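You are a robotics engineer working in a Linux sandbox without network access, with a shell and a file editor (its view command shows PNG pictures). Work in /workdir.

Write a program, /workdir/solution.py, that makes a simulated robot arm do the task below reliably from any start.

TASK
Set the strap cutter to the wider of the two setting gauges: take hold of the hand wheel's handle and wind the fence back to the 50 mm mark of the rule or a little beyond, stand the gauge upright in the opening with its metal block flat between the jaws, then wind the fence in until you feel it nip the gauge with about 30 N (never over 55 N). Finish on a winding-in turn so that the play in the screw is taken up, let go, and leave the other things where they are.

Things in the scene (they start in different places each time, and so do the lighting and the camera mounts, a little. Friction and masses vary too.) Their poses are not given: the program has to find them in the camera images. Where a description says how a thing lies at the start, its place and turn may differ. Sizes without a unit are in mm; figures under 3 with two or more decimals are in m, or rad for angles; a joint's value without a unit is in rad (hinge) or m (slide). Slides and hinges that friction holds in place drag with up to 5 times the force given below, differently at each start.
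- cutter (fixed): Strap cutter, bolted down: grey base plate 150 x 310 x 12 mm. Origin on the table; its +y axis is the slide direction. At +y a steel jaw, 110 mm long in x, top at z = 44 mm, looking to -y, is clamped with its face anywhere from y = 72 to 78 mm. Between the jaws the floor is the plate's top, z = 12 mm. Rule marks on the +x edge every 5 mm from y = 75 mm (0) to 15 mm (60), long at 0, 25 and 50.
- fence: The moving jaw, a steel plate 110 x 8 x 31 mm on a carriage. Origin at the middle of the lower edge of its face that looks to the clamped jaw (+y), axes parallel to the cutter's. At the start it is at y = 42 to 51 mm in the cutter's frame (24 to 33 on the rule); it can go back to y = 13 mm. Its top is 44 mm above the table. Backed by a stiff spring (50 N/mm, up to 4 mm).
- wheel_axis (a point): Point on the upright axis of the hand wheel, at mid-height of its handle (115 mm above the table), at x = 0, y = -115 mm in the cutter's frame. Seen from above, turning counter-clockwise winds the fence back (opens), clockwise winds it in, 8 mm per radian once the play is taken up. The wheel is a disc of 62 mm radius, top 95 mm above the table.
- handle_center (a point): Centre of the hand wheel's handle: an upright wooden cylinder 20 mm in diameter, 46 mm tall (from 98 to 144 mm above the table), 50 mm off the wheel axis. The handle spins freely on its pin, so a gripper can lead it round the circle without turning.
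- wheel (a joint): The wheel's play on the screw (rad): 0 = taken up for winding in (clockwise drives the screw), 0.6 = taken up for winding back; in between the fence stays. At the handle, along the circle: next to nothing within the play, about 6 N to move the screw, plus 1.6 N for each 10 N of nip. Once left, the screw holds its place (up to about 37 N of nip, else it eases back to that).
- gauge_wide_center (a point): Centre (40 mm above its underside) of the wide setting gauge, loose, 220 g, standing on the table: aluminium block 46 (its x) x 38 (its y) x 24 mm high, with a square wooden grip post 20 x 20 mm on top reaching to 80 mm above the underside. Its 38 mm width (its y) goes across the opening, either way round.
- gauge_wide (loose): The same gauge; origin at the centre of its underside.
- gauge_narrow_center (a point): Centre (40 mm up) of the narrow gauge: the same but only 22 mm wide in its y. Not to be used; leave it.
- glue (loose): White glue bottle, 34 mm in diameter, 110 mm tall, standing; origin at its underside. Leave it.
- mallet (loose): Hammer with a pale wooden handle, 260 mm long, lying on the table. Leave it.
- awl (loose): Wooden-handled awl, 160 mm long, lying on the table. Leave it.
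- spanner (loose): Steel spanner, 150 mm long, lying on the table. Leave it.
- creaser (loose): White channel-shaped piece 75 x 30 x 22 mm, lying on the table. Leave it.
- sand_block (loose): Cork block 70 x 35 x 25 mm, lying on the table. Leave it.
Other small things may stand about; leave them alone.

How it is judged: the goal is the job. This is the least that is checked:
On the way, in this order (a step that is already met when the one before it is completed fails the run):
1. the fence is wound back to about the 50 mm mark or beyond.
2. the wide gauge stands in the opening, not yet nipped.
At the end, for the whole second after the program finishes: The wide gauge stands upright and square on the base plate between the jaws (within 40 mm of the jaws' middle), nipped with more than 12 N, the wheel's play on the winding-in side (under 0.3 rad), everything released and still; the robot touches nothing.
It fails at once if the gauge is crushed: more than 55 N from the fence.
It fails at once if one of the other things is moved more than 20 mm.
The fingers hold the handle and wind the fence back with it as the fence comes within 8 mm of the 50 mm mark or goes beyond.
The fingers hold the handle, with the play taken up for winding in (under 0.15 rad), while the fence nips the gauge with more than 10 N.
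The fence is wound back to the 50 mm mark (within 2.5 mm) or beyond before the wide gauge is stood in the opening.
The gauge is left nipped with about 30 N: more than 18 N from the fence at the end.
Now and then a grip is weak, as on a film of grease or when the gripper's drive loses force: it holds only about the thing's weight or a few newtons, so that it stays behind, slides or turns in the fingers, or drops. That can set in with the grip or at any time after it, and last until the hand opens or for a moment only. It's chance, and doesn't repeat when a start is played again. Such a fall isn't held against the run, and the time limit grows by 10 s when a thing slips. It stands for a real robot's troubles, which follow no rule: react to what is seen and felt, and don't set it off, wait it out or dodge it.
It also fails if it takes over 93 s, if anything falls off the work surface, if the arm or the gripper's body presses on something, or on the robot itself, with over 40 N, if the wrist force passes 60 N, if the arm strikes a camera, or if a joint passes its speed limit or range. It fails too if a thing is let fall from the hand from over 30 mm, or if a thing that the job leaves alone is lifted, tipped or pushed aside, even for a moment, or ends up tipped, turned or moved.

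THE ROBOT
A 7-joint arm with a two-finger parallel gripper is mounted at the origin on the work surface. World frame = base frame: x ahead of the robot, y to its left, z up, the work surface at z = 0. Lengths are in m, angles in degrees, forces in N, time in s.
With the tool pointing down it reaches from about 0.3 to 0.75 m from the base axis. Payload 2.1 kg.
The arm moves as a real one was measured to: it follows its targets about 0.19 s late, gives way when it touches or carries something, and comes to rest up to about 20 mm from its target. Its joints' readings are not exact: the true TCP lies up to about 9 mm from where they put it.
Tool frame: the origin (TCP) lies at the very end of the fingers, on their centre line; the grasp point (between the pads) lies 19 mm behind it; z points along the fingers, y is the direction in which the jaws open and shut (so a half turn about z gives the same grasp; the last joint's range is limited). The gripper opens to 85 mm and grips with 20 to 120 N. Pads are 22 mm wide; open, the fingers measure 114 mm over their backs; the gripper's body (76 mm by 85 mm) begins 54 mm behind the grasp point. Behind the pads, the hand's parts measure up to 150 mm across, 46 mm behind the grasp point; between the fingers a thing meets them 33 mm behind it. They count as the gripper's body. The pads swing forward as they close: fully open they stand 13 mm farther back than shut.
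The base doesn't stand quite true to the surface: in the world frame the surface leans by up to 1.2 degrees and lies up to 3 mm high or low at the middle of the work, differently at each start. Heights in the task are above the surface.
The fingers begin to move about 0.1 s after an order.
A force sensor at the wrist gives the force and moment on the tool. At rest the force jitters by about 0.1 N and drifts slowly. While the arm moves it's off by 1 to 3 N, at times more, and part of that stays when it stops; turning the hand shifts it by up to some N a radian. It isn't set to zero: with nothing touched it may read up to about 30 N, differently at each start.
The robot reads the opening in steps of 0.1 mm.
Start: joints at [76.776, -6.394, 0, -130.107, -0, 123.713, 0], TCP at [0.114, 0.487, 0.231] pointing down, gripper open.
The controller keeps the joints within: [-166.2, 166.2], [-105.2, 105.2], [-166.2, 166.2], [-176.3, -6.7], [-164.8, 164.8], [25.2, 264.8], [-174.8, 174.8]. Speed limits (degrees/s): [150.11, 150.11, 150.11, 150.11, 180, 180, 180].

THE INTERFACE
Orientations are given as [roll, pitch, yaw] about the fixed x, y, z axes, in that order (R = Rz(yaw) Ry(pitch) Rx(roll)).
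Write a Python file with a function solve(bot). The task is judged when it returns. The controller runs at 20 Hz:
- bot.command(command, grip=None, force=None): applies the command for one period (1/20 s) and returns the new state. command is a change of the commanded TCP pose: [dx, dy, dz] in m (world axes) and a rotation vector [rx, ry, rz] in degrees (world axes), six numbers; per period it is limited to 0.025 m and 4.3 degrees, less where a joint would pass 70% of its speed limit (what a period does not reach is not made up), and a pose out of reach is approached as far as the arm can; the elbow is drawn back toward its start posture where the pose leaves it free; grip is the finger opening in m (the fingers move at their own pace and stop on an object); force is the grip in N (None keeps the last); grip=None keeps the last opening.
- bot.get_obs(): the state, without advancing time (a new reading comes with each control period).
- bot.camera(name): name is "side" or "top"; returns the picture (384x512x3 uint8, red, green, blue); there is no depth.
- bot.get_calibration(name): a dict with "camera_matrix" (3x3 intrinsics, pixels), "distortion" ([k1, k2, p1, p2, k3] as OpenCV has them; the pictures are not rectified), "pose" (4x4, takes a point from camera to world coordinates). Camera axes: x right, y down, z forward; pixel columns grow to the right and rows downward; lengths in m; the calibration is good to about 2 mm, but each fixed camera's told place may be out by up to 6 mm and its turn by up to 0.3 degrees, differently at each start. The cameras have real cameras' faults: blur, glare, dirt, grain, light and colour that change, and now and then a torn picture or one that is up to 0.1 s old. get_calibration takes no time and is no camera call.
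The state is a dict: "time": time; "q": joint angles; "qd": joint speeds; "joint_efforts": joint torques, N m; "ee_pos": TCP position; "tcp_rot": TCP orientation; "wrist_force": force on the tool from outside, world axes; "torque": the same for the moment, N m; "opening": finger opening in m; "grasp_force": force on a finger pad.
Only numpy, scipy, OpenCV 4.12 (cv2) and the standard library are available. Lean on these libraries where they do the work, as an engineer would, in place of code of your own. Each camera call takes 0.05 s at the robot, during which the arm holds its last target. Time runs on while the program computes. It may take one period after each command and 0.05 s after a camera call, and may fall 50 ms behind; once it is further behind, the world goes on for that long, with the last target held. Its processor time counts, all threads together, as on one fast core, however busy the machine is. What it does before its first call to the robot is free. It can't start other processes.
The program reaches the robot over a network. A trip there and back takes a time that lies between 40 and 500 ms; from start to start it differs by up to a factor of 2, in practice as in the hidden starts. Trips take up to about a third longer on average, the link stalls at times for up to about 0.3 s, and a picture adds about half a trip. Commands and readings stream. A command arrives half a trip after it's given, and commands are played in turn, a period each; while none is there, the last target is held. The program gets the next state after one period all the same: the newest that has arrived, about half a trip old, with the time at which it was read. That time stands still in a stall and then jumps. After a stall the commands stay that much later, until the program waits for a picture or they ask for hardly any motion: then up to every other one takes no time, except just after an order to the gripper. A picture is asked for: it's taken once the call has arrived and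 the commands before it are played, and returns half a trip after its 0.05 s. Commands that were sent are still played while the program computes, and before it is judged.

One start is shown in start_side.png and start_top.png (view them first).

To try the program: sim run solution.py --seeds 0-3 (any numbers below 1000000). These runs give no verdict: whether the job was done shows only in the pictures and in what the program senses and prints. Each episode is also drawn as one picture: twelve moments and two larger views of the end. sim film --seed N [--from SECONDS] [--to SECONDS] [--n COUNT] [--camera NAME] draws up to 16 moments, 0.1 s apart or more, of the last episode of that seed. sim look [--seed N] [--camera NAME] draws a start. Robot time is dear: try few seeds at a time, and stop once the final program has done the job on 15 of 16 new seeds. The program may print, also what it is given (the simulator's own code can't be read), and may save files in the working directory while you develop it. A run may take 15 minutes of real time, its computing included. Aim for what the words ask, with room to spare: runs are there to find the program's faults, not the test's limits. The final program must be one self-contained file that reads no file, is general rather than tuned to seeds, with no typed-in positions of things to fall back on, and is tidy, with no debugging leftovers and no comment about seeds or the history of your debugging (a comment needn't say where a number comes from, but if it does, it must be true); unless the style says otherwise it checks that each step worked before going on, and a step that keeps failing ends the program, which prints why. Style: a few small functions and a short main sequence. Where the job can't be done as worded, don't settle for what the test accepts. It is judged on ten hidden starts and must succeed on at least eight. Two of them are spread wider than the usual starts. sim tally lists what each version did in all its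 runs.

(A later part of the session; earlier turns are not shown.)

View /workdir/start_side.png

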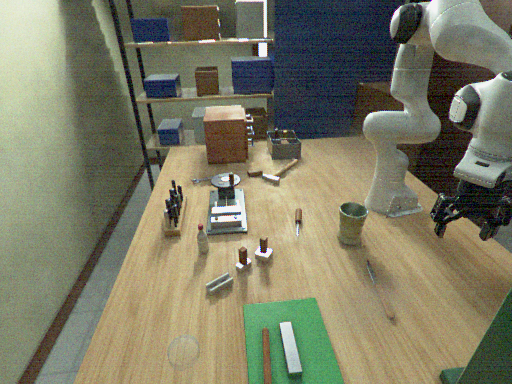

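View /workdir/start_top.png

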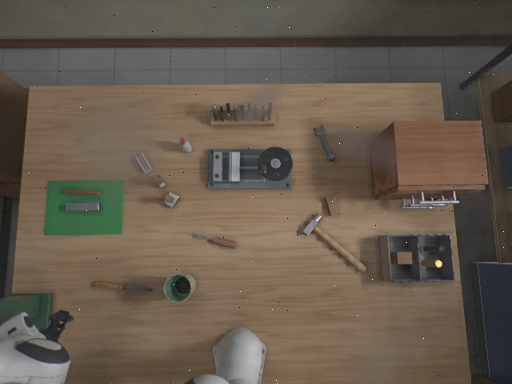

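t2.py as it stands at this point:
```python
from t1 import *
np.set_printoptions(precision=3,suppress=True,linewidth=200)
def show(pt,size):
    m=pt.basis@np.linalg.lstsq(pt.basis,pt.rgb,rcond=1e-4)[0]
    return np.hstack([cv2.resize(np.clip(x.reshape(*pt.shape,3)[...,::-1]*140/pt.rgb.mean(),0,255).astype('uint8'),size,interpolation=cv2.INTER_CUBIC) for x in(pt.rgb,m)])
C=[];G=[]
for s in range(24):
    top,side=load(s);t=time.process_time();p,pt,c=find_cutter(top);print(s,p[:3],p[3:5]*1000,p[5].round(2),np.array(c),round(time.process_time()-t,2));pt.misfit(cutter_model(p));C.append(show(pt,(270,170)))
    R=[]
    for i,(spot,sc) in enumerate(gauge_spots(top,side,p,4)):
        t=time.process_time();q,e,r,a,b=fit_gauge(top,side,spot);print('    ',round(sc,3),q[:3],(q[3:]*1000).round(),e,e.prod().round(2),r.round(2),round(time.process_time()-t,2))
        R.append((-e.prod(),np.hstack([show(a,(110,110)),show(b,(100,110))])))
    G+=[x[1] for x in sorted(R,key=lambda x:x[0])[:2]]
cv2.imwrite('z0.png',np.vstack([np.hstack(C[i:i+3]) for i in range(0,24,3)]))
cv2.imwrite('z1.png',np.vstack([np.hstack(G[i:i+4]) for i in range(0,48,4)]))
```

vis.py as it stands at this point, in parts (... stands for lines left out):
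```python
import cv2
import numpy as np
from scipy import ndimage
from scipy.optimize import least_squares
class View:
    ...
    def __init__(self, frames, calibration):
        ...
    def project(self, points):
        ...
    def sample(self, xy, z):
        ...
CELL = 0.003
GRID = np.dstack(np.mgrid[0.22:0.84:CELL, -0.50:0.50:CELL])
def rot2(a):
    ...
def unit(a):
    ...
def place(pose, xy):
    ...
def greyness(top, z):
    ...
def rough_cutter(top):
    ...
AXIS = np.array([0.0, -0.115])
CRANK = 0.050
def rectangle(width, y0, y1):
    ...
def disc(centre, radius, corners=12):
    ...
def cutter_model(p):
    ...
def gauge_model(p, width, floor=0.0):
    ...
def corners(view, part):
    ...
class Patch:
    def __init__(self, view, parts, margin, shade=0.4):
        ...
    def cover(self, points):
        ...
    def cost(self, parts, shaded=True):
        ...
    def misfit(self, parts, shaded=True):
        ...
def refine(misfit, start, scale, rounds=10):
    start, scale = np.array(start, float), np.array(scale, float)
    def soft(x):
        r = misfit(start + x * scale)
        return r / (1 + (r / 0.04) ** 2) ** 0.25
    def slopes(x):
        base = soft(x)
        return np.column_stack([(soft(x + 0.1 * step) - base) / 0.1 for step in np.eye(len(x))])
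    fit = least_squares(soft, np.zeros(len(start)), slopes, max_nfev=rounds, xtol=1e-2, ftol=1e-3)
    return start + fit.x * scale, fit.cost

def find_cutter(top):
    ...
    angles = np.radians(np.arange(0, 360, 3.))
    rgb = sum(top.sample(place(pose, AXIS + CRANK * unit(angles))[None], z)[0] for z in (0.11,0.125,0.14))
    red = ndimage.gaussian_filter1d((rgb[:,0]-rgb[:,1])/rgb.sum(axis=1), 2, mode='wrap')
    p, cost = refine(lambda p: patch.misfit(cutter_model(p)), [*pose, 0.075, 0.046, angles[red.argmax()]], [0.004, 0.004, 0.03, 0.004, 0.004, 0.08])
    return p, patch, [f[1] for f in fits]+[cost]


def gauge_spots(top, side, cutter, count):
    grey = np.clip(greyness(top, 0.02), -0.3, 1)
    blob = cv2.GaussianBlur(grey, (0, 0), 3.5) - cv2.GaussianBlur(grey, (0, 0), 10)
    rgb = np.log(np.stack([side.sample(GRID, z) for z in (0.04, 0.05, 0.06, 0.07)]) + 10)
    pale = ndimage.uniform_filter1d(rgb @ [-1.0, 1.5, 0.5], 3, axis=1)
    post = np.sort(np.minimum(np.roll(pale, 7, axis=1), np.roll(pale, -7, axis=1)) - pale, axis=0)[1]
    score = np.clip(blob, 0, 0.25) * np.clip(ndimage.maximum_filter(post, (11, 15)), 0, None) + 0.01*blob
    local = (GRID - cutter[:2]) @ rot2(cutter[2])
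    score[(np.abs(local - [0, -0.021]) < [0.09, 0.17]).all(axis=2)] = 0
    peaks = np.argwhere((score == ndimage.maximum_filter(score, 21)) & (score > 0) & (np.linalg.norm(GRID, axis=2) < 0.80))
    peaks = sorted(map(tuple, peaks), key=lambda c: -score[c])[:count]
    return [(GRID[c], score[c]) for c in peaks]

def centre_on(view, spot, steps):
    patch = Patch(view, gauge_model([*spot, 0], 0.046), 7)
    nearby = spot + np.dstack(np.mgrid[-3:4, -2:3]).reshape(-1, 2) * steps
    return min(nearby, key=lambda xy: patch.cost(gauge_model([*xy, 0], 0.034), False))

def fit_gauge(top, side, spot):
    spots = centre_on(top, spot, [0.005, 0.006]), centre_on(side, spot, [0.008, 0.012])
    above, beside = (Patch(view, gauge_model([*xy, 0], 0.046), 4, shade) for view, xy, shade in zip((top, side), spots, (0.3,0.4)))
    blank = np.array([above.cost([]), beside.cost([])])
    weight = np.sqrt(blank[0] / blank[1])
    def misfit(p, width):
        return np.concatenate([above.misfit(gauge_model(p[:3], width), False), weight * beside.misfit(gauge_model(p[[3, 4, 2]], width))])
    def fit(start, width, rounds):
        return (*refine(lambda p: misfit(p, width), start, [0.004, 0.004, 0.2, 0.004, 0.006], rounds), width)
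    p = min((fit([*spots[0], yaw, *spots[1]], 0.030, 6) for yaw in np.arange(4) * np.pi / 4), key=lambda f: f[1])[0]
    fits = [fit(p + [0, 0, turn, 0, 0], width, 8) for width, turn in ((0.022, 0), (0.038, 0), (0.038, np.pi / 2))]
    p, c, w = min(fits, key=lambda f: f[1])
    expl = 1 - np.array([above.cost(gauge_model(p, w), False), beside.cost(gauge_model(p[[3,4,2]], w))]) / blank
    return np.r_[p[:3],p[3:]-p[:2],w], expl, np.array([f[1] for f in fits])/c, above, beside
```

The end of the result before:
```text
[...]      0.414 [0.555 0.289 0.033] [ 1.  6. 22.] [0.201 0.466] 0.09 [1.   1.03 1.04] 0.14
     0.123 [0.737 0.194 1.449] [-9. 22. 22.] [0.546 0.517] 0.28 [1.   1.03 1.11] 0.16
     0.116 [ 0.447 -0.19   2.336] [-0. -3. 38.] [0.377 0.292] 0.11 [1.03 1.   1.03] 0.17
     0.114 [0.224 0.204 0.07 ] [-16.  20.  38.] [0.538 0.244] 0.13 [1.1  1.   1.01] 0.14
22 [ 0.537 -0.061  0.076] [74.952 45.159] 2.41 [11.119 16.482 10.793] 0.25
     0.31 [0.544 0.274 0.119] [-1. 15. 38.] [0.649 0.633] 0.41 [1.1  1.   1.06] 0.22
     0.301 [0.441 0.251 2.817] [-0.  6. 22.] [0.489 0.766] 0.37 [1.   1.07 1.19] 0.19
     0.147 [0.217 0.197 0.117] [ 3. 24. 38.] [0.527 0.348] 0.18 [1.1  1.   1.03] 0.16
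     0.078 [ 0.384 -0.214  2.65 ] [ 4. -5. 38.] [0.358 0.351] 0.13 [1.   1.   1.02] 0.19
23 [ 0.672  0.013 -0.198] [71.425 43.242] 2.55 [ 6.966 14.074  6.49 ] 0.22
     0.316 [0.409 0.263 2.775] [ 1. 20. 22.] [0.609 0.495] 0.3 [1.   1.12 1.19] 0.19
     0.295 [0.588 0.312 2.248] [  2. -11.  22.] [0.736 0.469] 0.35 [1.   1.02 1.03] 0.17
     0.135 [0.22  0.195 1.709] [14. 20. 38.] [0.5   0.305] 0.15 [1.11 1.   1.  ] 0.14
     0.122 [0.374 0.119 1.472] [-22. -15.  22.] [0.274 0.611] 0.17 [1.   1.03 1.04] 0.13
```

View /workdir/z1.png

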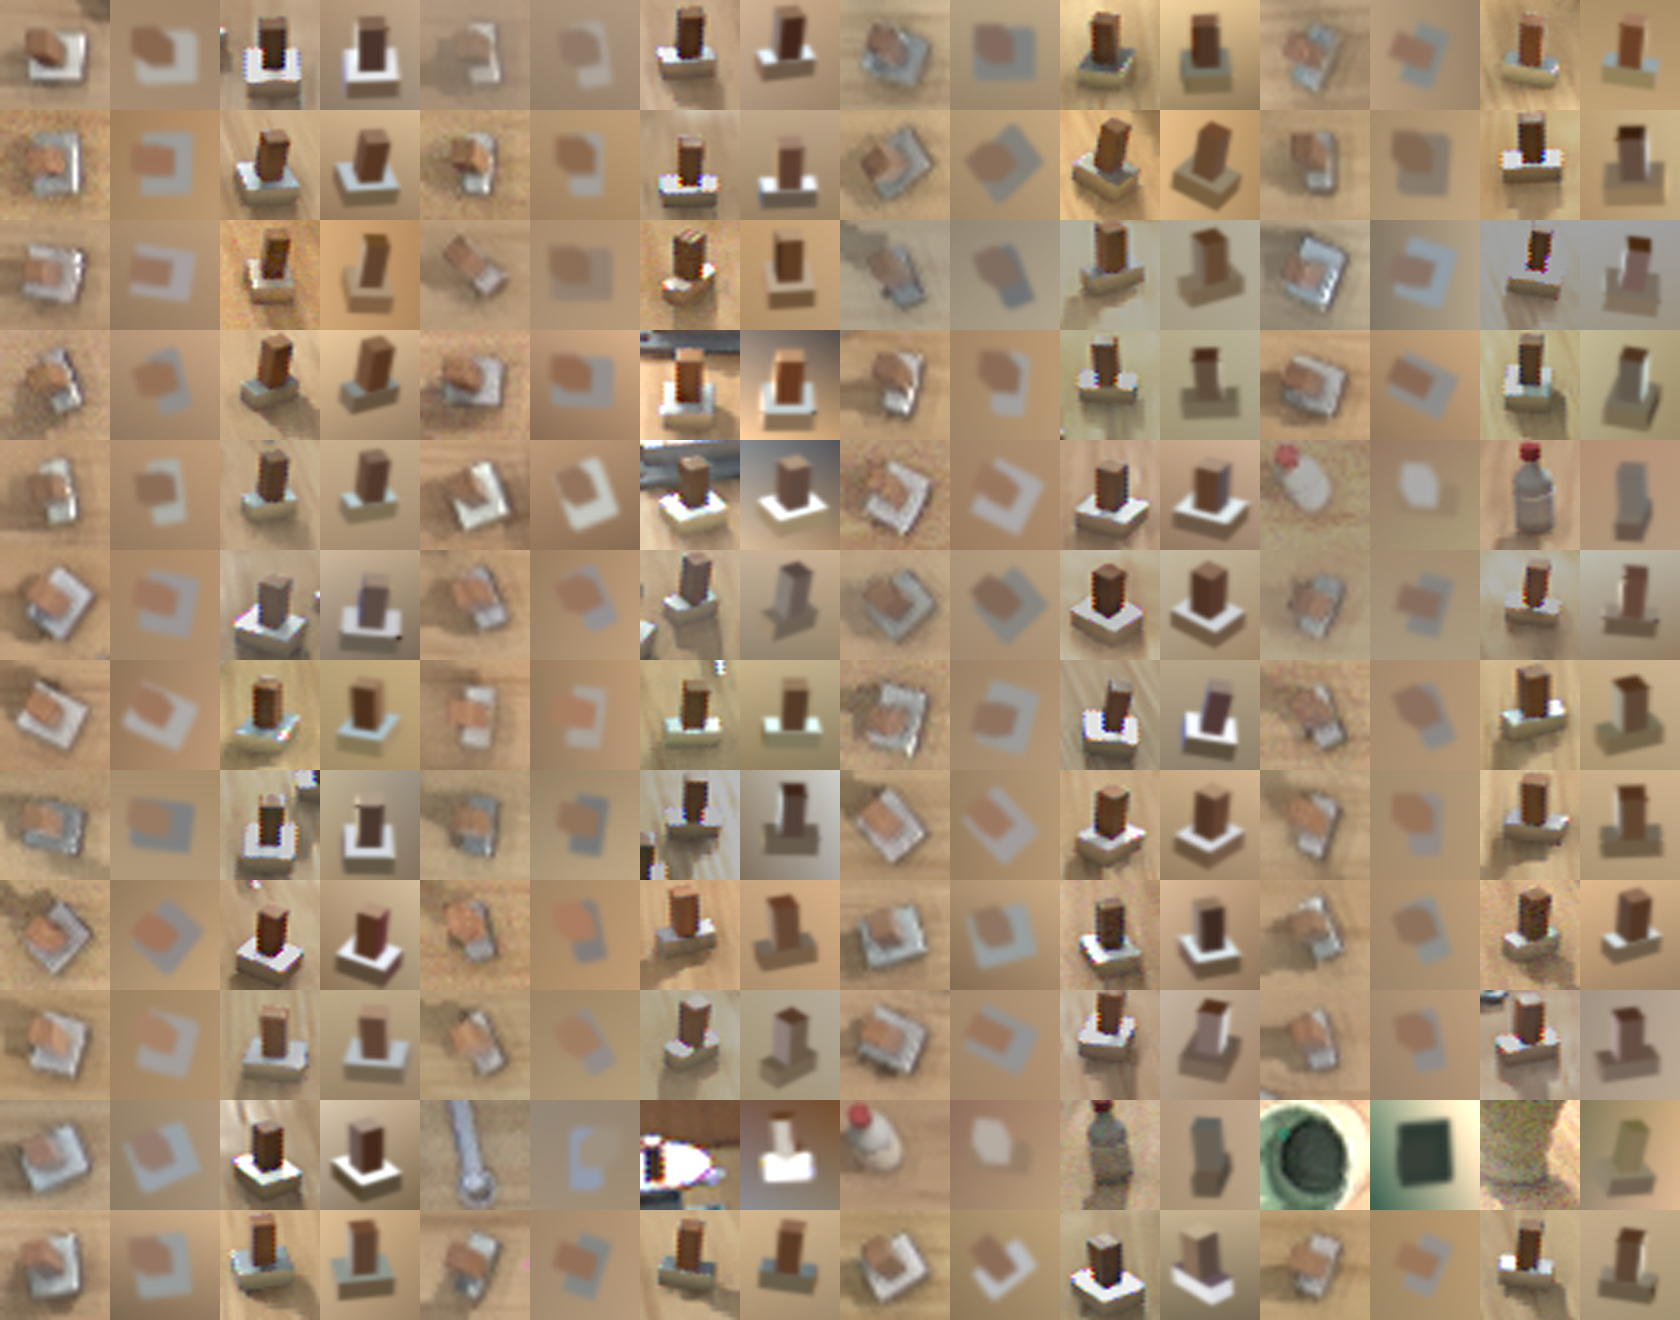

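```bash
cd /workdir; python3 - <<'E'
s=open('vis.py').read()
s=s.replace("xtol=1e-2, ftol=1e-3","xtol=3e-3, ftol=2e-4")
s=s[:s.index('def gauge_spots')]+'''
def gauge_spots(top, side, cutter, count):
    grey = cv2.GaussianBlur(np.clip(greyness(top, 0.02), -0.3, 1), (0, 0), 4)
    blob = ndimage.white_tophat(grey, 23)
    rgb = np.log(np.stack([side.sample(GRID, z) for z in (0.04, 0.05, 0.06, 0.07)]) + 10)
    pale = ndimage.uniform_filter1d(rgb @ [-1.0, 1.5, 0.5], 3, axis=1)
    post = np.sort(np.minimum(np.roll(pale, 7, axis=1), np.roll(pale, -7, axis=1)) - pale, axis=0)[1]
    score = np.clip(blob, 0, 0.25) * ndimage.maximum_filter(post, (15, 15))
    local = (GRID - cutter[:2]) @ rot2(cutter[2])
    free = (np.abs(local - [0, -0.021]) > [0.09, 0.17]).any(axis=2) & (np.abs(np.linalg.norm(GRID, axis=2) - 0.55) < 0.25)
    peaks = np.argwhere((blob == ndimage.maximum_filter(blob, 17)) & free)
    peaks = sorted(map(tuple, peaks), key=lambda c: -score[c])[:count]
    return [(GRID[c], score[c]) for c in peaks]

def best(fits):
    return min(fits, key=lambda fit: fit[1])

def fit_gauge(top, side, spot):
    above = Patch(top, gauge_model([*spot, 0], 0.046), 6, 0.25)
    nearby = spot + np.dstack(np.mgrid[-3:4, -3:4]).reshape(-1, 2) * 0.005
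    spot = min(nearby, key=lambda xy: above.cost(gauge_model([*xy, 0], 0.034), False))
    above = Patch(top, gauge_model([*spot, 0], 0.046), 4, 0.25)
    p = best(refine(lambda q: above.misfit(gauge_model(q, 0.031), False), [*spot, yaw], [0.004, 0.004, 0.2]) for yaw in np.arange(4) * np.pi / 4)[0]
    beside = Patch(side, gauge_model(p, 0.046), 8)
    nearby = p[:2] + np.dstack(np.mgrid[-4:5, -4:5]).reshape(-1, 2) * [0.0055, 0.008]
    spot = min(nearby, key=lambda xy: beside.cost(gauge_model([*xy, p[2]], 0.031)))
    beside = Patch(side, gauge_model([*spot, p[2]], 0.046), 3)
    blank = np.array([above.cost([]), beside.cost([])])
    weight = np.sqrt(blank[0] / blank[1])
    def misfit(p, width):
        return np.concatenate([above.misfit(gauge_model(p[:3], width)), weight * beside.misfit(gauge_model(p[[3, 4, 2]], width))])
    def fit(turn, width):
        return (*refine(lambda q: misfit(q, width), [*p[:2], p[2] + turn, *spot], [0.004, 0.004, 0.2, 0.004, 0.006], 14), width)
    fits = [fit(0, 0.022), fit(0, 0.038), fit(np.pi / 2, 0.038)]
    p, c, w = best(fits)
    expl = 1 - np.array([above.cost(gauge_model(p, w)), beside.cost(gauge_model(p[[3,4,2]], w))]) / blank
    return np.r_[p[:3],p[3:]-p[:2],w], expl, np.array([f[1] for f in fits])/c, above, beside
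'''
open('vis.py','w').write(s)
E
OPENBLAS_NUM_THREADS=1 python3 t2.py
```

View /workdir/z1.png

```text
0 [ 0.538 -0.14  -0.241] [75.159 43.253] 2.79 [12.902 18.15  12.643] 0.22
     0.357 [0.473 0.243 0.16 ] [ -6. -10.  22.] [0.701 0.757] 0.53 [1.   1.16 1.47] 0.2
     0.313 [0.592 0.332 1.596] [-8. -6. 38.] [0.832 0.747] 0.62 [1.6  1.   1.34] 0.15
     0.113 [0.38  0.128 1.627] [ -4. -12.  22.] [0.42  0.288] 0.12 [1.   1.01 1.11] 0.2
     0.097 [ 0.364 -0.222  2.903] [21.  4. 22.] [0.539 0.422] 0.23 [1.   1.04 1.13] 0.16
1 [ 0.646 -0.085  0.229] [76.385 48.862] 1.89 [ 8.946 13.579  8.68 ] 0.21
     0.32 [0.572 0.223 1.259] [ 5. -3. 38.] [0.85  0.859] 0.73 [1.64 1.   1.27] 0.19
     0.249 [0.445 0.289 2.786] [ 5. -7. 22.] [0.846 0.751] 0.63 [1.   1.27 1.55] 0.19
     0.096 [ 0.701 -0.318  0.028] [17. 30. 22.] [0.5   0.214] 0.11 [1.   1.04 1.13] 0.19
     0.088 [0.363 0.127 1.366] [ -5. -14.  22.] [0.306 0.554] 0.17 [1.   1.01 1.04] 0.18
2 [ 0.622 -0.015 -0.213] [71.973 42.586] 2.48 [ 9.231 14.924  8.911] 0.29
     0.289 [0.523 0.237 0.013] [ 1.  3. 22.] [0.758 0.581] 0.44 [1.   1.06 1.26] 0.18
     0.285 [0.367 0.366 0.061] [ 1.  0. 38.] [0.78  0.803] 0.63 [1.36 1.   1.28] 0.16
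     0.07 [ 0.483 -0.181 -0.272] [ 5. 15. 38.] [0.338 0.393] 0.13 [1.01 1.   1.07] 0.16
     0.038 [0.228 0.2   0.564] [12. 32. 38.] [0.497 0.374] 0.19 [1.13 1.   1.  ] 0.17
3 [ 0.583 -0.139  0.193] [76.419 45.952] 2.32 [11.767 18.867 11.582] 0.21
     0.35 [0.593 0.285 0.081] [-1.  2. 22.] [0.759 0.676] 0.51 [1.   1.06 1.3 ] 0.16
     0.259 [0.306 0.357 2.248] [ 6. 25. 38.] [0.842 0.611] 0.51 [1.24 1.   1.17] 0.17
     0.079 [0.36  0.171 1.966] [ 34. -25.  22.] [0.398 0.297] 0.12 [1.   1.09 1.12] 0.21
     0.049 [0.718 0.231 4.863] [ 12. -18.  38.] [0.654 0.609] 0.4 [1.14 1.18 1.  ] 0.17
4 [ 0.575 -0.097 -0.208] [74.185 44.   ] 2.21 [ 8.905 15.972  8.606] 0.22
     0.296 [0.341 0.289 1.435] [ 4. -0. 38.] [0.805 0.746] 0.6 [1.61 1.   1.31] 0.21
     0.273 [0.549 0.259 0.799] [ 7.  3. 22.] [0.626 0.58 ] 0.36 [1.   1.17 1.25] 0.18
     0.063 [0.695 0.288 0.591] [14. 17. 38.] [0.672 0.27 ] 0.18 [1.07 1.   1.11] 0.23
     0.06 [0.219 0.201 0.665] [ 9. 22. 38.] [0.544 0.271] 0.15 [1.09 1.   1.02] 0.18
5 [ 0.459  0.051 -0.116] [71.836 48.557] 1.59 [10.362 14.759  9.901] 0.24
     0.407 [0.338 0.347 2.821] [-1. -5. 38.] [0.808 0.606] 0.49 [1.27 1.   1.06] 0.26
     0.361 [0.539 0.297 0.371] [ 2.  2. 22.] [0.732 0.493] 0.36 [1.   1.09 1.22] 0.24
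     0.202 [0.327 0.132 1.631] [  7. -12.  22.] [0.466 0.578] 0.27 [1.   1.09 1.2 ] 0.23
     0.068 [0.737 0.178 1.666] [ 17. -24.  38.] [0.697 0.503] 0.35 [1.09 1.07 1.  ] 0.17
6 [ 0.531  0.046 -0.057] [74.701 44.38 ] 2.88 [13.077 21.018 12.167] 0.26
     0.362 [0.392 0.299 0.445] [ 3.  0. 22.] [0.637 0.775] 0.49 [1.   1.07 1.22] 0.2
     0.318 [0.566 0.27  1.555] [ 3.  2. 38.] [0.752 0.519] 0.39 [1.26 1.   1.15] 0.16
     0.158 [0.227 0.216 1.587] [-2. -6. 38.] [0.552 0.421] 0.23 [1.08 1.   1.02] 0.16
     0.066 [ 0.404 -0.183  2.722] [ 1.  0. 22.] [0.508 0.254] 0.13 [1.   1.04 1.11] 0.17
7 [ 0.441 -0.065 -0.136] [69.718 45.516] 2.24 [11.648 17.523 10.49 ] 0.27
     0.32 [0.442 0.279 1.307] [ 1. -3. 38.] [0.801 0.734] 0.59 [1.65 1.   1.23] 0.18
     0.299 [ 0.579  0.236 -0.109] [ 3. -6. 22.] [0.714 0.671] 0.48 [1.   1.1  1.37] 0.21
     0.116 [0.345 0.116 1.38 ] [-14. -15.  22.] [0.342 0.566] 0.19 [1.   1.07 1.13] 0.21
     0.048 [0.22  0.196 0.535] [ 8. 23. 38.] [0.562 0.328] 0.18 [1.14 1.   1.01] 0.2
8 [0.526 0.042 0.142] [73.17  43.973] 2.5 [ 7.949 16.557  7.324] 0.22
     0.287 [0.405 0.249 0.228] [-3. -6. 22.] [0.756 0.786] 0.59 [1.   1.25 1.47] 0.25
     0.167 [0.67  0.171 2.2  ] [ 1. 21. 22.] [0.504 0.635] 0.32 [1.   1.08 1.08] 0.21
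     0.131 [0.53  0.23  0.399] [-4. -3. 38.] [0.899 0.577] 0.52 [1.38 1.   1.24] 0.22
     0.122 [0.23  0.21  4.691] [-1. -5. 38.] [0.494 0.437] 0.22 [1.14 1.04 1.  ] 0.2
9 [ 0.49  -0.078  0.138] [75.183 43.616] 2.69 [ 9.27  15.659  9.071] 0.2
     0.341 [0.427 0.238 0.6  ] [-5.  5. 22.] [0.419 0.447] 0.19 [1.   1.04 1.15] 0.17
     0.263 [ 0.599  0.264 -0.474] [-3. 17. 38.] [0.852 0.795] 0.68 [1.51 1.   1.32] 0.18
     0.09 [0.362 0.133 1.434] [ 8. 24. 22.] [0.418 0.289] 0.12 [1.   1.04 1.09] 0.22
     0.072 [0.706 0.16  4.762] [ 6.  6. 38.] [0.681 0.555] 0.38 [1.11 1.09 1.  ] 0.19
10 [ 0.629 -0.141 -0.172] [73.002 43.321] 2.0 [15.283 21.113 14.586] 0.28
     0.154 [0.44  0.263 0.476] [-2.  0. 22.] [0.768 0.573] 0.44 [1.   1.29 1.45] 0.18
     0.125 [0.507 0.304 2.593] [-2.  3. 38.] [0.824 0.602] 0.5 [1.32 1.   1.18] 0.19
     0.054 [0.324 0.133 1.639] [  6. -15.  22.] [0.46  0.378] 0.17 [1.   1.11 1.15] 0.22
     0.054 [ 0.363 -0.232  2.859] [17.  7. 22.] [0.498 0.373] 0.19 [1.   1.   1.08] 0.21
11 [ 0.608 -0.098 -0.235] [70.586 47.068] 2.06 [ 6.711 10.28   6.165] 0.28
     0.302 [0.374 0.251 2.771] [15.  8. 22.] [0.795 0.628] 0.5 [1.   1.14 1.37] 0.21
     0.294 [0.493 0.353 2.305] [14.  4. 38.] [0.847 0.766] 0.65 [1.59 1.   1.31] 0.17
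     0.109 [ 0.371 -0.23  -0.437] [22.  4. 22.] [0.555 0.328] 0.18 [1.   1.06 1.16] 0.17
     0.053 [ 0.611 -0.309  2.993] [-4. 11. 38.] [0.394 0.38 ] 0.15 [1.05 1.   1.01] 0.18
12 [ 0.637 -0.068 -0.167] [73.883 46.599] 1.91 [11.184 19.903 11.003] 0.2
     0.326 [0.545 0.191 1.141] [ 2.  0. 38.] [0.853 0.722] 0.62 [1.48 1.   1.31] 0.19
     0.283 [ 0.415  0.305 -0.078] [ 2.  2. 22.] [0.821 0.699] 0.57 [1.   1.43 1.71] 0.15
     0.257 [ 0.415  0.305 -0.078] [ 2.  2. 22.] [0.813 0.699] 0.57 [1.   1.42 1.7 ] 0.16
     0.147 [ 0.351 -0.175  2.874] [22.  1. 38.] [0.394 0.404] 0.16 [1.01 1.   1.09] 0.16
13 [ 0.495 -0.058 -0.112] [73.445 47.004] 2.05 [10.275 13.985  8.869] 0.25
     0.331 [0.573 0.294 0.384] [-7. -7. 22.] [0.685 0.769] 0.53 [1.   1.33 1.55] 0.23
     0.295 [0.293 0.314 2.875] [-10. -12.  38.] [0.78 0.68] 0.53 [1.49 1.   1.21] 0.18
     0.153 [0.391 0.108 1.56 ] [-7.  1. 38.] [0.343 0.375] 0.13 [1.01 1.   1.04] 0.21
     0.089 [ 0.302 -0.152 -0.015] [-5. -7. 22.] [0.562 0.402] 0.23 [1.   1.05 1.17] 0.12
14 [0.651 0.019 0.179] [73.31  43.397] 2.42 [11.408 16.509 11.211] 0.2
     0.361 [ 0.445  0.257 -0.062] [14. 21. 22.] [0.713 0.58 ] 0.41 [1.   1.11 1.21] 0.2
     0.266 [0.501 0.35  1.492] [ 8. -3. 38.] [0.749 0.571] 0.43 [1.4 1.  1.2] 0.17
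     0.062 [0.705 0.215 4.19 ] [-28. -38.  38.] [0.654 0.198] 0.13 [1.02 1.   1.  ] 0.24
     0.062 [0.216 0.204 0.685] [28. 24. 38.] [0.6   0.327] 0.2 [1.11 1.   1.03] 0.19
15 [ 0.605 -0.097 -0.231] [74.716 44.845] 1.98 [ 8.971 15.981  8.781] 0.19
     0.333 [0.573 0.312 2.894] [-2. -1. 22.] [0.752 0.745] 0.56 [1.   1.28 1.48] 0.19
     0.303 [0.484 0.238 0.753] [-2.  0. 38.] [0.847 0.725] 0.61 [1.69 1.   1.27] 0.2
     0.147 [0.344 0.121 1.356] [ -5. -16.  22.] [0.38  0.378] 0.14 [1.   1.08 1.1 ] 0.14
     0.068 [ 0.378 -0.223  2.914] [-0. 16. 22.] [0.661 0.46 ] 0.3 [1.   1.05 1.21] 0.17
16 [ 0.596 -0.022 -0.075] [75.56  43.989] 2.01 [10.625 14.996  9.799] 0.21
     0.386 [0.412 0.309 2.411] [ 7.  1. 38.] [0.77  0.744] 0.57 [1.48 1.   1.26] 0.23
     0.282 [0.582 0.264 0.26 ] [ 9.  1. 22.] [0.702 0.721] 0.51 [1.   1.27 1.44] 0.24
     0.075 [ 0.334 -0.18  -0.036] [ 10. -15.  38.] [0.514 0.496] 0.26 [1.   1.   1.16] 0.18
     0.049 [0.221 0.224 3.171] [ 5. -7. 38.] [0.261 0.295] 0.08 [1.08 1.01 1.  ] 0.2
17 [ 0.656 -0.092 -0.069] [71.612 45.881] 1.82 [10.396 14.736  9.247] 0.22
     0.307 [0.54  0.188 1.862] [  7. -17.  38.] [0.897 0.739] 0.66 [1.52 1.   1.38] 0.2
     0.272 [0.428 0.268 0.451] [  5. -20.  22.] [0.663 0.715] 0.47 [1.   1.14 1.27] 0.19
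     0.148 [0.695 0.207 1.671] [10. -3. 38.] [0.452 0.477] 0.22 [1.01 1.05 1.  ] 0.21
     0.135 [0.673 0.294 0.934] [19. -6. 38.] [0.537 0.276] 0.15 [1.08 1.   1.08] 0.25
18 [ 0.542 -0.005 -0.213] [73.732 40.819] 2.79 [ 9.098 15.055  7.939] 0.23
     0.248 [0.577 0.297 2.918] [-1.  3. 38.] [0.885 0.821] 0.73 [1.71 1.   1.41] 0.2
     0.231 [0.429 0.271 0.512] [-0.  6. 22.] [0.687 0.648] 0.45 [1.   1.23 1.44] 0.24
     0.103 [0.359 0.154 1.295] [17. -6. 38.] [0.296 0.347] 0.1 [1. 1. 1.] 0.15
     0.07 [ 0.397 -0.214 -0.341] [ 5. 17. 22.] [0.557 0.401] 0.22 [1.   1.04 1.16] 0.17
19 [ 0.589  0.009 -0.222] [73.972 44.432] 2.16 [ 8.329 12.326  6.333] 0.27
     0.285 [0.464 0.279 1.282] [ 3. -9. 38.] [0.728 0.686] 0.5 [1.54 1.   1.21] 0.22
     0.262 [0.529 0.241 0.277] [  4. -10.  22.] [0.727 0.516] 0.38 [1.   1.11 1.26] 0.25
     0.171 [ 0.375 -0.193  2.745] [24. -4. 22.] [0.467 0.422] 0.2 [1.   1.05 1.15] 0.16
     0.064 [0.22  0.369 1.598] [-17.  -4.  38.] [0.493 0.34 ] 0.17 [1.03 1.   1.05] 0.25
20 [ 0.633 -0.138  0.019] [72.063 45.659] 1.84 [14.242 21.389 13.863] 0.2
     0.432 [ 0.662 -0.301  1.846] [ -2. -71.  38.] [0.445 0.306] 0.14 [1.15 1.04 1.  ] 0.24
     0.336 [0.474 0.263 1.984] [ 8.  9. 38.] [0.846 0.749] 0.63 [1.59 1.   1.33] 0.18
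     0.301 [ 0.566  0.276 -0.295] [ 7.  7. 22.] [0.783 0.679] 0.53 [1.   1.27 1.59] 0.24
     0.135 [0.333 0.098 1.489] [ 9. 43. 22.] [0.408 0.424] 0.17 [1.   1.12 1.17] 0.2
21 [ 0.647 -0.086 -0.206] [72.409 43.567] 2.57 [ 8.079 14.345  7.715] 0.23
     0.394 [0.562 0.268 0.182] [-8.  2. 22.] [0.696 0.637] 0.44 [1.   1.21 1.47] 0.2
     0.089 [0.438 0.278 0.767] [-8. -0. 38.] [0.778 0.517] 0.4 [1.18 1.   1.22] 0.26
     0.076 [0.225 0.375 1.579] [-30.  -8.  38.] [0.434 0.286] 0.12 [1.02 1.   1.02] 0.28
     0.076 [0.735 0.194 4.5  ] [-10.  40.  38.] [0.583 0.546] 0.32 [1.02 1.04 1.  ] 0.18
22 [ 0.537 -0.061  0.075] [75.021 45.138] 2.4 [11.119 16.482 10.786] 0.28
     0.301 [0.542 0.271 0.126] [ 1.  8. 38.] [0.842 0.724] 0.61 [1.27 1.   1.21] 0.22
     0.299 [0.441 0.25  2.828] [ 0.  7. 22.] [0.676 0.765] 0.52 [1.   1.18 1.32] 0.21
     0.293 [0.441 0.25  2.828] [ 0.  7. 22.] [0.678 0.77 ] 0.52 [1.   1.2  1.34] 0.22
     0.143 [0.225 0.202 0.908] [-2.  7. 38.] [0.516 0.347] 0.18 [1.08 1.   1.  ] 0.2
23 [ 0.672  0.013 -0.198] [71.425 43.242] 2.55 [ 6.966 14.074  6.49 ] 0.21
     0.313 [0.408 0.26  2.831] [-0.  5. 22.] [0.728 0.749] 0.55 [1.   1.25 1.48] 0.18
     0.283 [0.589 0.311 2.128] [-2.  5. 38.] [0.872 0.727] 0.63 [1.43 1.   1.31] 0.17
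     0.134 [0.374 0.117 1.093] [-21. -14.  22.] [0.336 0.596] 0.2 [1.   1.06 1.07] 0.14
     0.121 [0.222 0.196 0.699] [ 2. 25. 38.] [0.582 0.26 ] 0.15 [1.15 1.   1.02] 0.2
```

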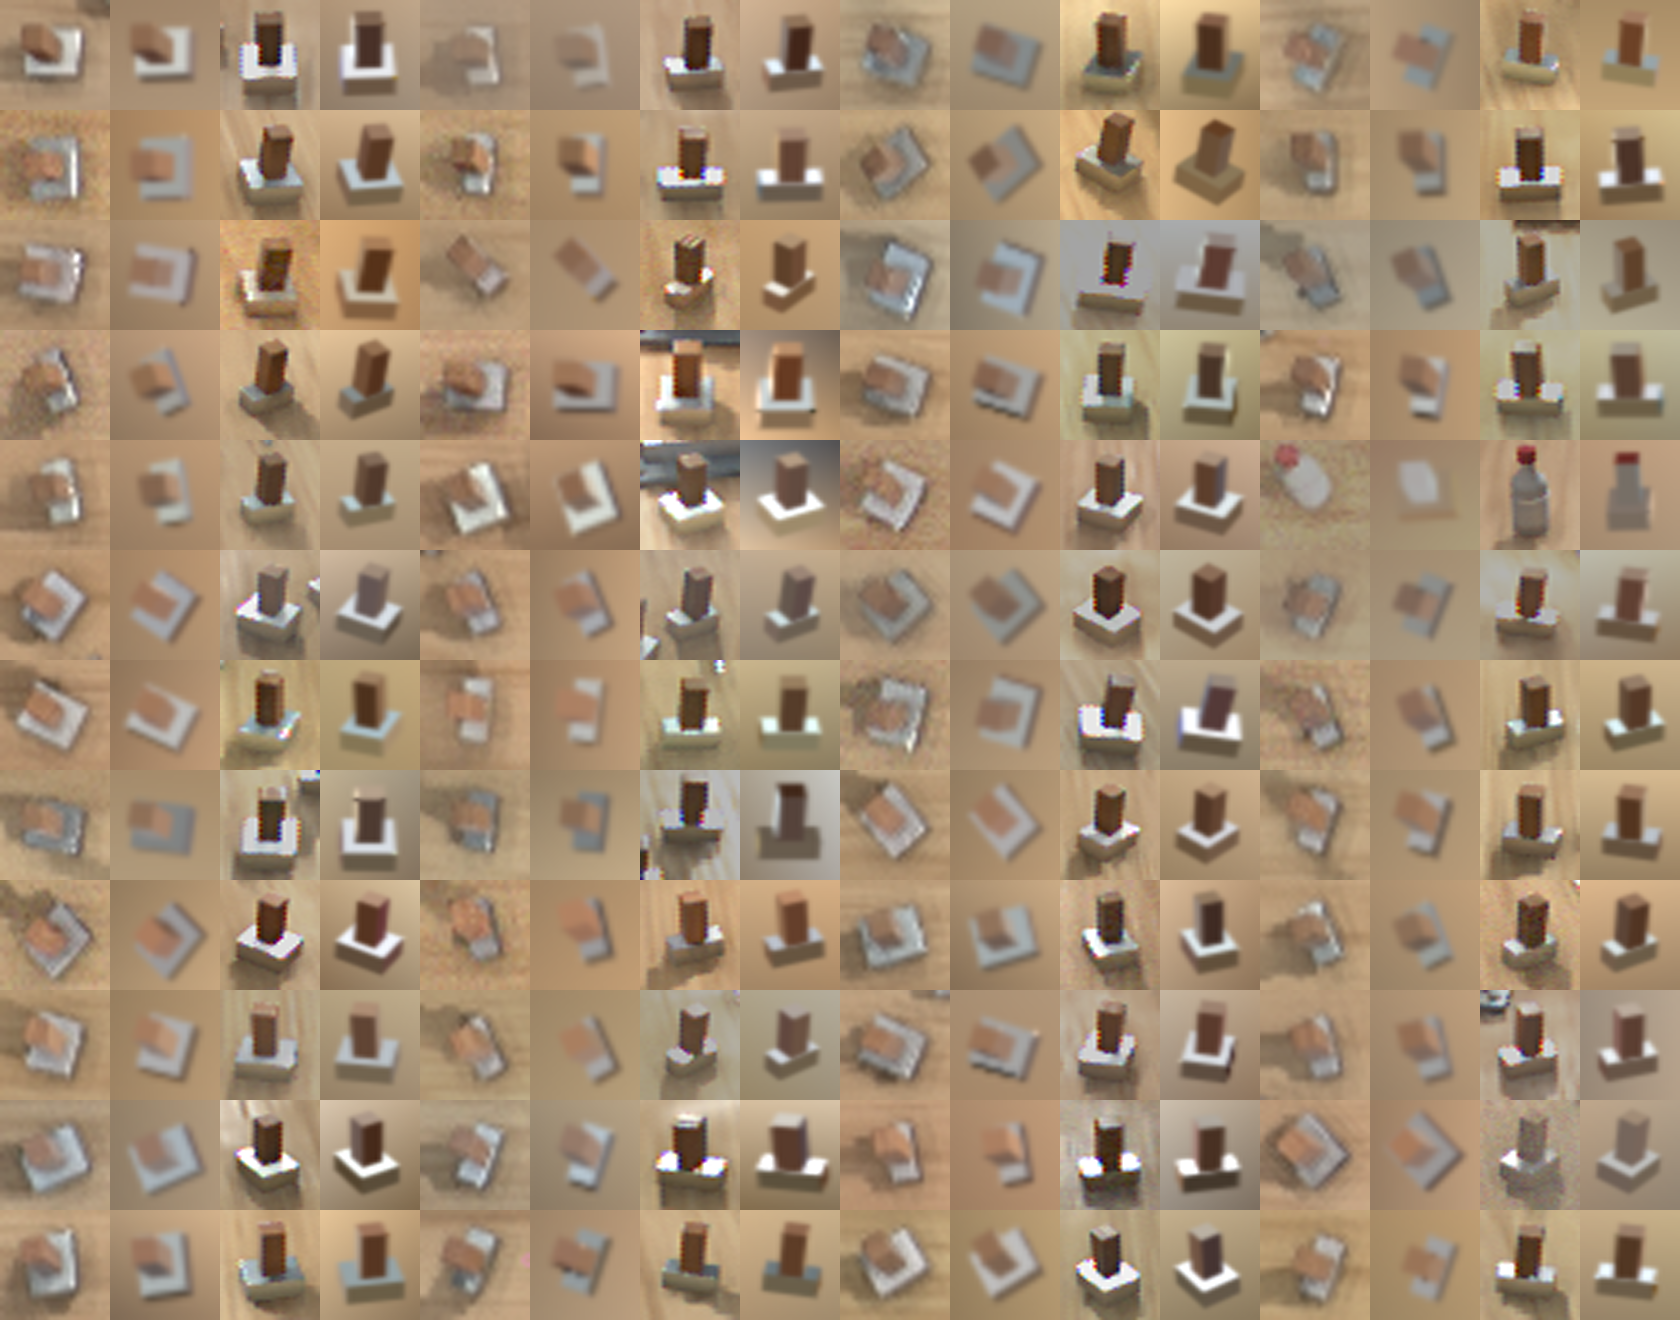

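```bash
cd /workdir; cat > logwrap.py <<'E'

import pickle as _pk, hashlib as _h
class _Log:
    def __init__(s, bot): s.b=bot; s.rows=[]; s.pics=[]; s.tag=''
    def command(s,c,grip=None,force=None):
        o=s.b.command(c,grip,force)
        import sys
        f=sys._getframe(1); names=[]
        while f and f.f_code.co_name not in('solve','_solve'): names.append(f.f_code.co_name); f=f.f_back
        s.rows.append(dict(o,c=np.array(c),grip=grip,tag='/'.join(names[::-1][:-1]))); return o
    def get_obs(s): return s.b.get_obs()
    def get_calibration(s,n): return s.b.get_calibration(n)
    def camera(s,n):
        im=s.b.camera(n); s.pics.append((n,s.b.get_obs()['time'],im)); return im
_solve=solve
def solve(bot):
    L=_Log(bot)
    try: _solve(L)
    finally:
        cal={n:bot.get_calibration(n) for n in('top','side')}
        h=_h.md5(np.asarray(cal['top']['pose']).tobytes()).hexdigest()[:6]
        _pk.dump(dict(rows=L.rows,pics=L.pics,cal=cal,dbg=globals().get('DBG')),open('/workdir/logs/%s.pkl'%h,'wb')); print('LOG',h)
E
mkdir -p logs; cat > plot.py <<'E'
import cv2,numpy as np,pickle
COL=[(0,0,220),(0,150,0),(220,0,0),(0,0,0),(200,0,200),(0,160,200)]
def panel(x,ys,title,W=1500,H=230):
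    im=np.full((H,W,3),255,np.uint8);ys=np.array(ys,float).reshape(len(x),-1)
    lo,hi=np.nanmin(ys),np.nanmax(ys);hi+=1e-9;x0,x1=np.min(x),np.max(x)
    X=lambda v:(60+(v-x0)/(x1-x0)*(W-70));Y=lambda v:(H-20-(v-lo)/(hi-lo)*(H-35))
    def ticks(a,b,n):
        s=10**np.floor(np.log10((b-a)/n));s*=[m for m in(1,2,5,10) if (b-a)/(s*m)<=n][0];return np.arange(np.ceil(a/s)*s,b,s)
    for v in ticks(lo,hi,9):cv2.line(im,(60,int(Y(v))),(W,int(Y(v))),(220,)*3);cv2.putText(im,'%g'%round(v,5),(2,int(Y(v))+4),0,.4,(0,0,0))
    for v in ticks(x0,x1,30):cv2.line(im,(int(X(v)),0),(int(X(v)),H-20),(220,)*3);cv2.putText(im,'%g'%round(v,5),(int(X(v))-8,H-5),0,.4,(0,0,0))
    for k in range(ys.shape[1]):cv2.polylines(im,[(np.c_[X(x),Y(ys[:,k])]*16).astype(np.int32)],False,COL[k%6],1,cv2.LINE_AA,4)
    cv2.putText(im,title,(70,14),0,.5,(0,0,0));return im
def load(h):
    d=pickle.load(open('/workdir/logs/%s.pkl'%h,'rb'));r={k:np.array([x[k] for x in d['rows']]) for k in d['rows'][0]};return d,r
def overview(h,t0=0,t1=999):
    d,r=load(h);t=r['time'];m=(t>=t0)&(t<=t1);cmd=np.cumsum(r['c'][:,:3],0)+r['ee_pos'][0]
    rot=r['tcp_rot'].copy();rot[:,0]=rot[:,0]%360-180
    P=[((r['ee_pos']-r['ee_pos'][m][-1])*1000,'pos'),((cmd-r['ee_pos'])*1000,'cmd-pos'),(r['wrist_force']-r['wrist_force'][0],'F'),(r['torque']-r['torque'][0],'T'),(rot[:,:2],'roll pitch'),(np.c_[r['opening']*1000,r['grasp_force']],'open, gf')]
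    cv2.imwrite('/workdir/z.png',np.vstack([panel(t[m],y[m],n) for y,n in P]))
    for i in range(len(t)):
        if m[i] and(i==0 or r['tag'][i]!=r['tag'][i-1]):print(round(t[i],2),r['tag'][i],(r['ee_pos'][i]*1000).round(1))
if __name__=='__main__':
    import sys;overview(sys.argv[1],*map(float,sys.argv[2:]))
E
cat > e1.py <<'E'

class Arm:
    def __init__(s,bot):
        s.bot=bot;s.o=bot.get_obs();s.cmd=s.o['ee_pos'].copy();s.yaw=s.o['tcp_rot'][2]
    def step(s,p=None,yaw=None,grip=None,force=None):
        p=s.cmd if p is None else np.array(p);yaw=s.yaw if yaw is None else yaw
        s.o=s.bot.command([*(p-s.cmd),0,0,yaw-s.yaw],grip,force);s.cmd=p;s.yaw=yaw
    def wait(s,T,**k):
        for i in range(int(T*20)):s.step(**k)
    def move(s,p,yaw,T):
        a,y=s.cmd.copy(),s.yaw
        for u in np.linspace(0,1,int(T*20)+1)[1:]:
            u=u*u*(3-2*u);s.step(a+(np.array(p)-a)*u,y+(yaw-y)*u)
    def settle(s,p,T):
        for i in range(int(T*20)):s.step(s.cmd+0.08*(p-s.o['ee_pos']))
def solve(bot):
    top=View([bot.camera('top') for i in range(3)],bot.get_calibration('top'))
    p=find_cutter(top)[0];print(p)
    a=Arm(bot);c=place(p,AXIS);th=p[2]+p[5];h=c+CRANK*unit(th);print(c,h)
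    a.move([*h,0.22],0,3.5);a.wait(1);a.move([*h,.17],0,.7);a.wait(1);a.settle(np.r_[h,.17],2)
    a.move(a.cmd-[0,0,.06],0,1);a.wait(.7);a.settle(np.r_[h,.11],1.5);a.wait(.5)
    f0=a.o['wrist_force'].copy()
    for i in range(50):
        f=a.o['wrist_force']-f0;a.step(a.cmd+f*[1,1,0]*0.00005,grip=0,force=20 if i<35 else 60)
    a.wait(.5)
    c2=a.cmd[:2]-CRANK*unit(th);z=a.cmd[2]
    for u in np.arange(0,3.8,0.03):a.step([*(c2+CRANK*unit(th+u)),z])
    a.wait(1)
    for u in np.arange(3.8,2,-0.03):a.step([*(c2+CRANK*unit(th+u)),z])
    for u in np.arange(2,1.3,-0.005):a.step([*(c2+CRANK*unit(th+u)),z])
    a.wait(1);bot.camera('top');bot.camera('side')
    a.wait(1,grip=.06);a.move(a.cmd+[0,0,.07],0,1)
E
cat vis.py e1.py logwrap.py > exp.py; sim run exp.py --seeds 0; python3 plot.py 878c38
```

View /workdir/z.png

```text
seed 0: ran (37.43 s, 0.27 s of it while the program computed)
  peaks (forces smoothed over 0.04 s; joint_speed as a share of its limit): {'wrist_N': 11.59, 'joint_speed': 0.28}
  printed:
    [ 0.53790984 -0.1404267  -0.24132154  0.07516807  0.04324802  2.78835783]
    [ 0.51042644 -0.25209434] [ 0.46900659 -0.22408728]
    LOG 878c38
seed 0 drawn, picture: /workdir/pics/film_25_0.png
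1 run
0.63 move [114.3 486.4 228.7]
4.13 wait [ 458.4 -217.2  219.1]
5.13 move [ 464.5 -223.2  218.4]
5.83 wait [ 466.9 -224.4  180.1]
6.83 settle [ 466.9 -224.6  167.9]
8.83 move [ 469.6 -224.2  169.5]
9.83 wait [ 470.2 -225.   120.8]
10.53 settle [ 470.5 -225.   114.6]
12.03 wait [ 469.  -223.9  110.2]
12.53  [ 469.1 -223.8  110.1]
15.03 wait [ 469.7 -225.6  110.4]
15.53  [ 469.7 -225.6  110.4]
21.88 wait [ 554.9 -272.7  111.1]
22.88  [ 556.2 -267.6  110.8]
32.88 wait [ 484.1 -303.9  110.1]
35.14 move [ 474.7 -288.5  102.7]
```

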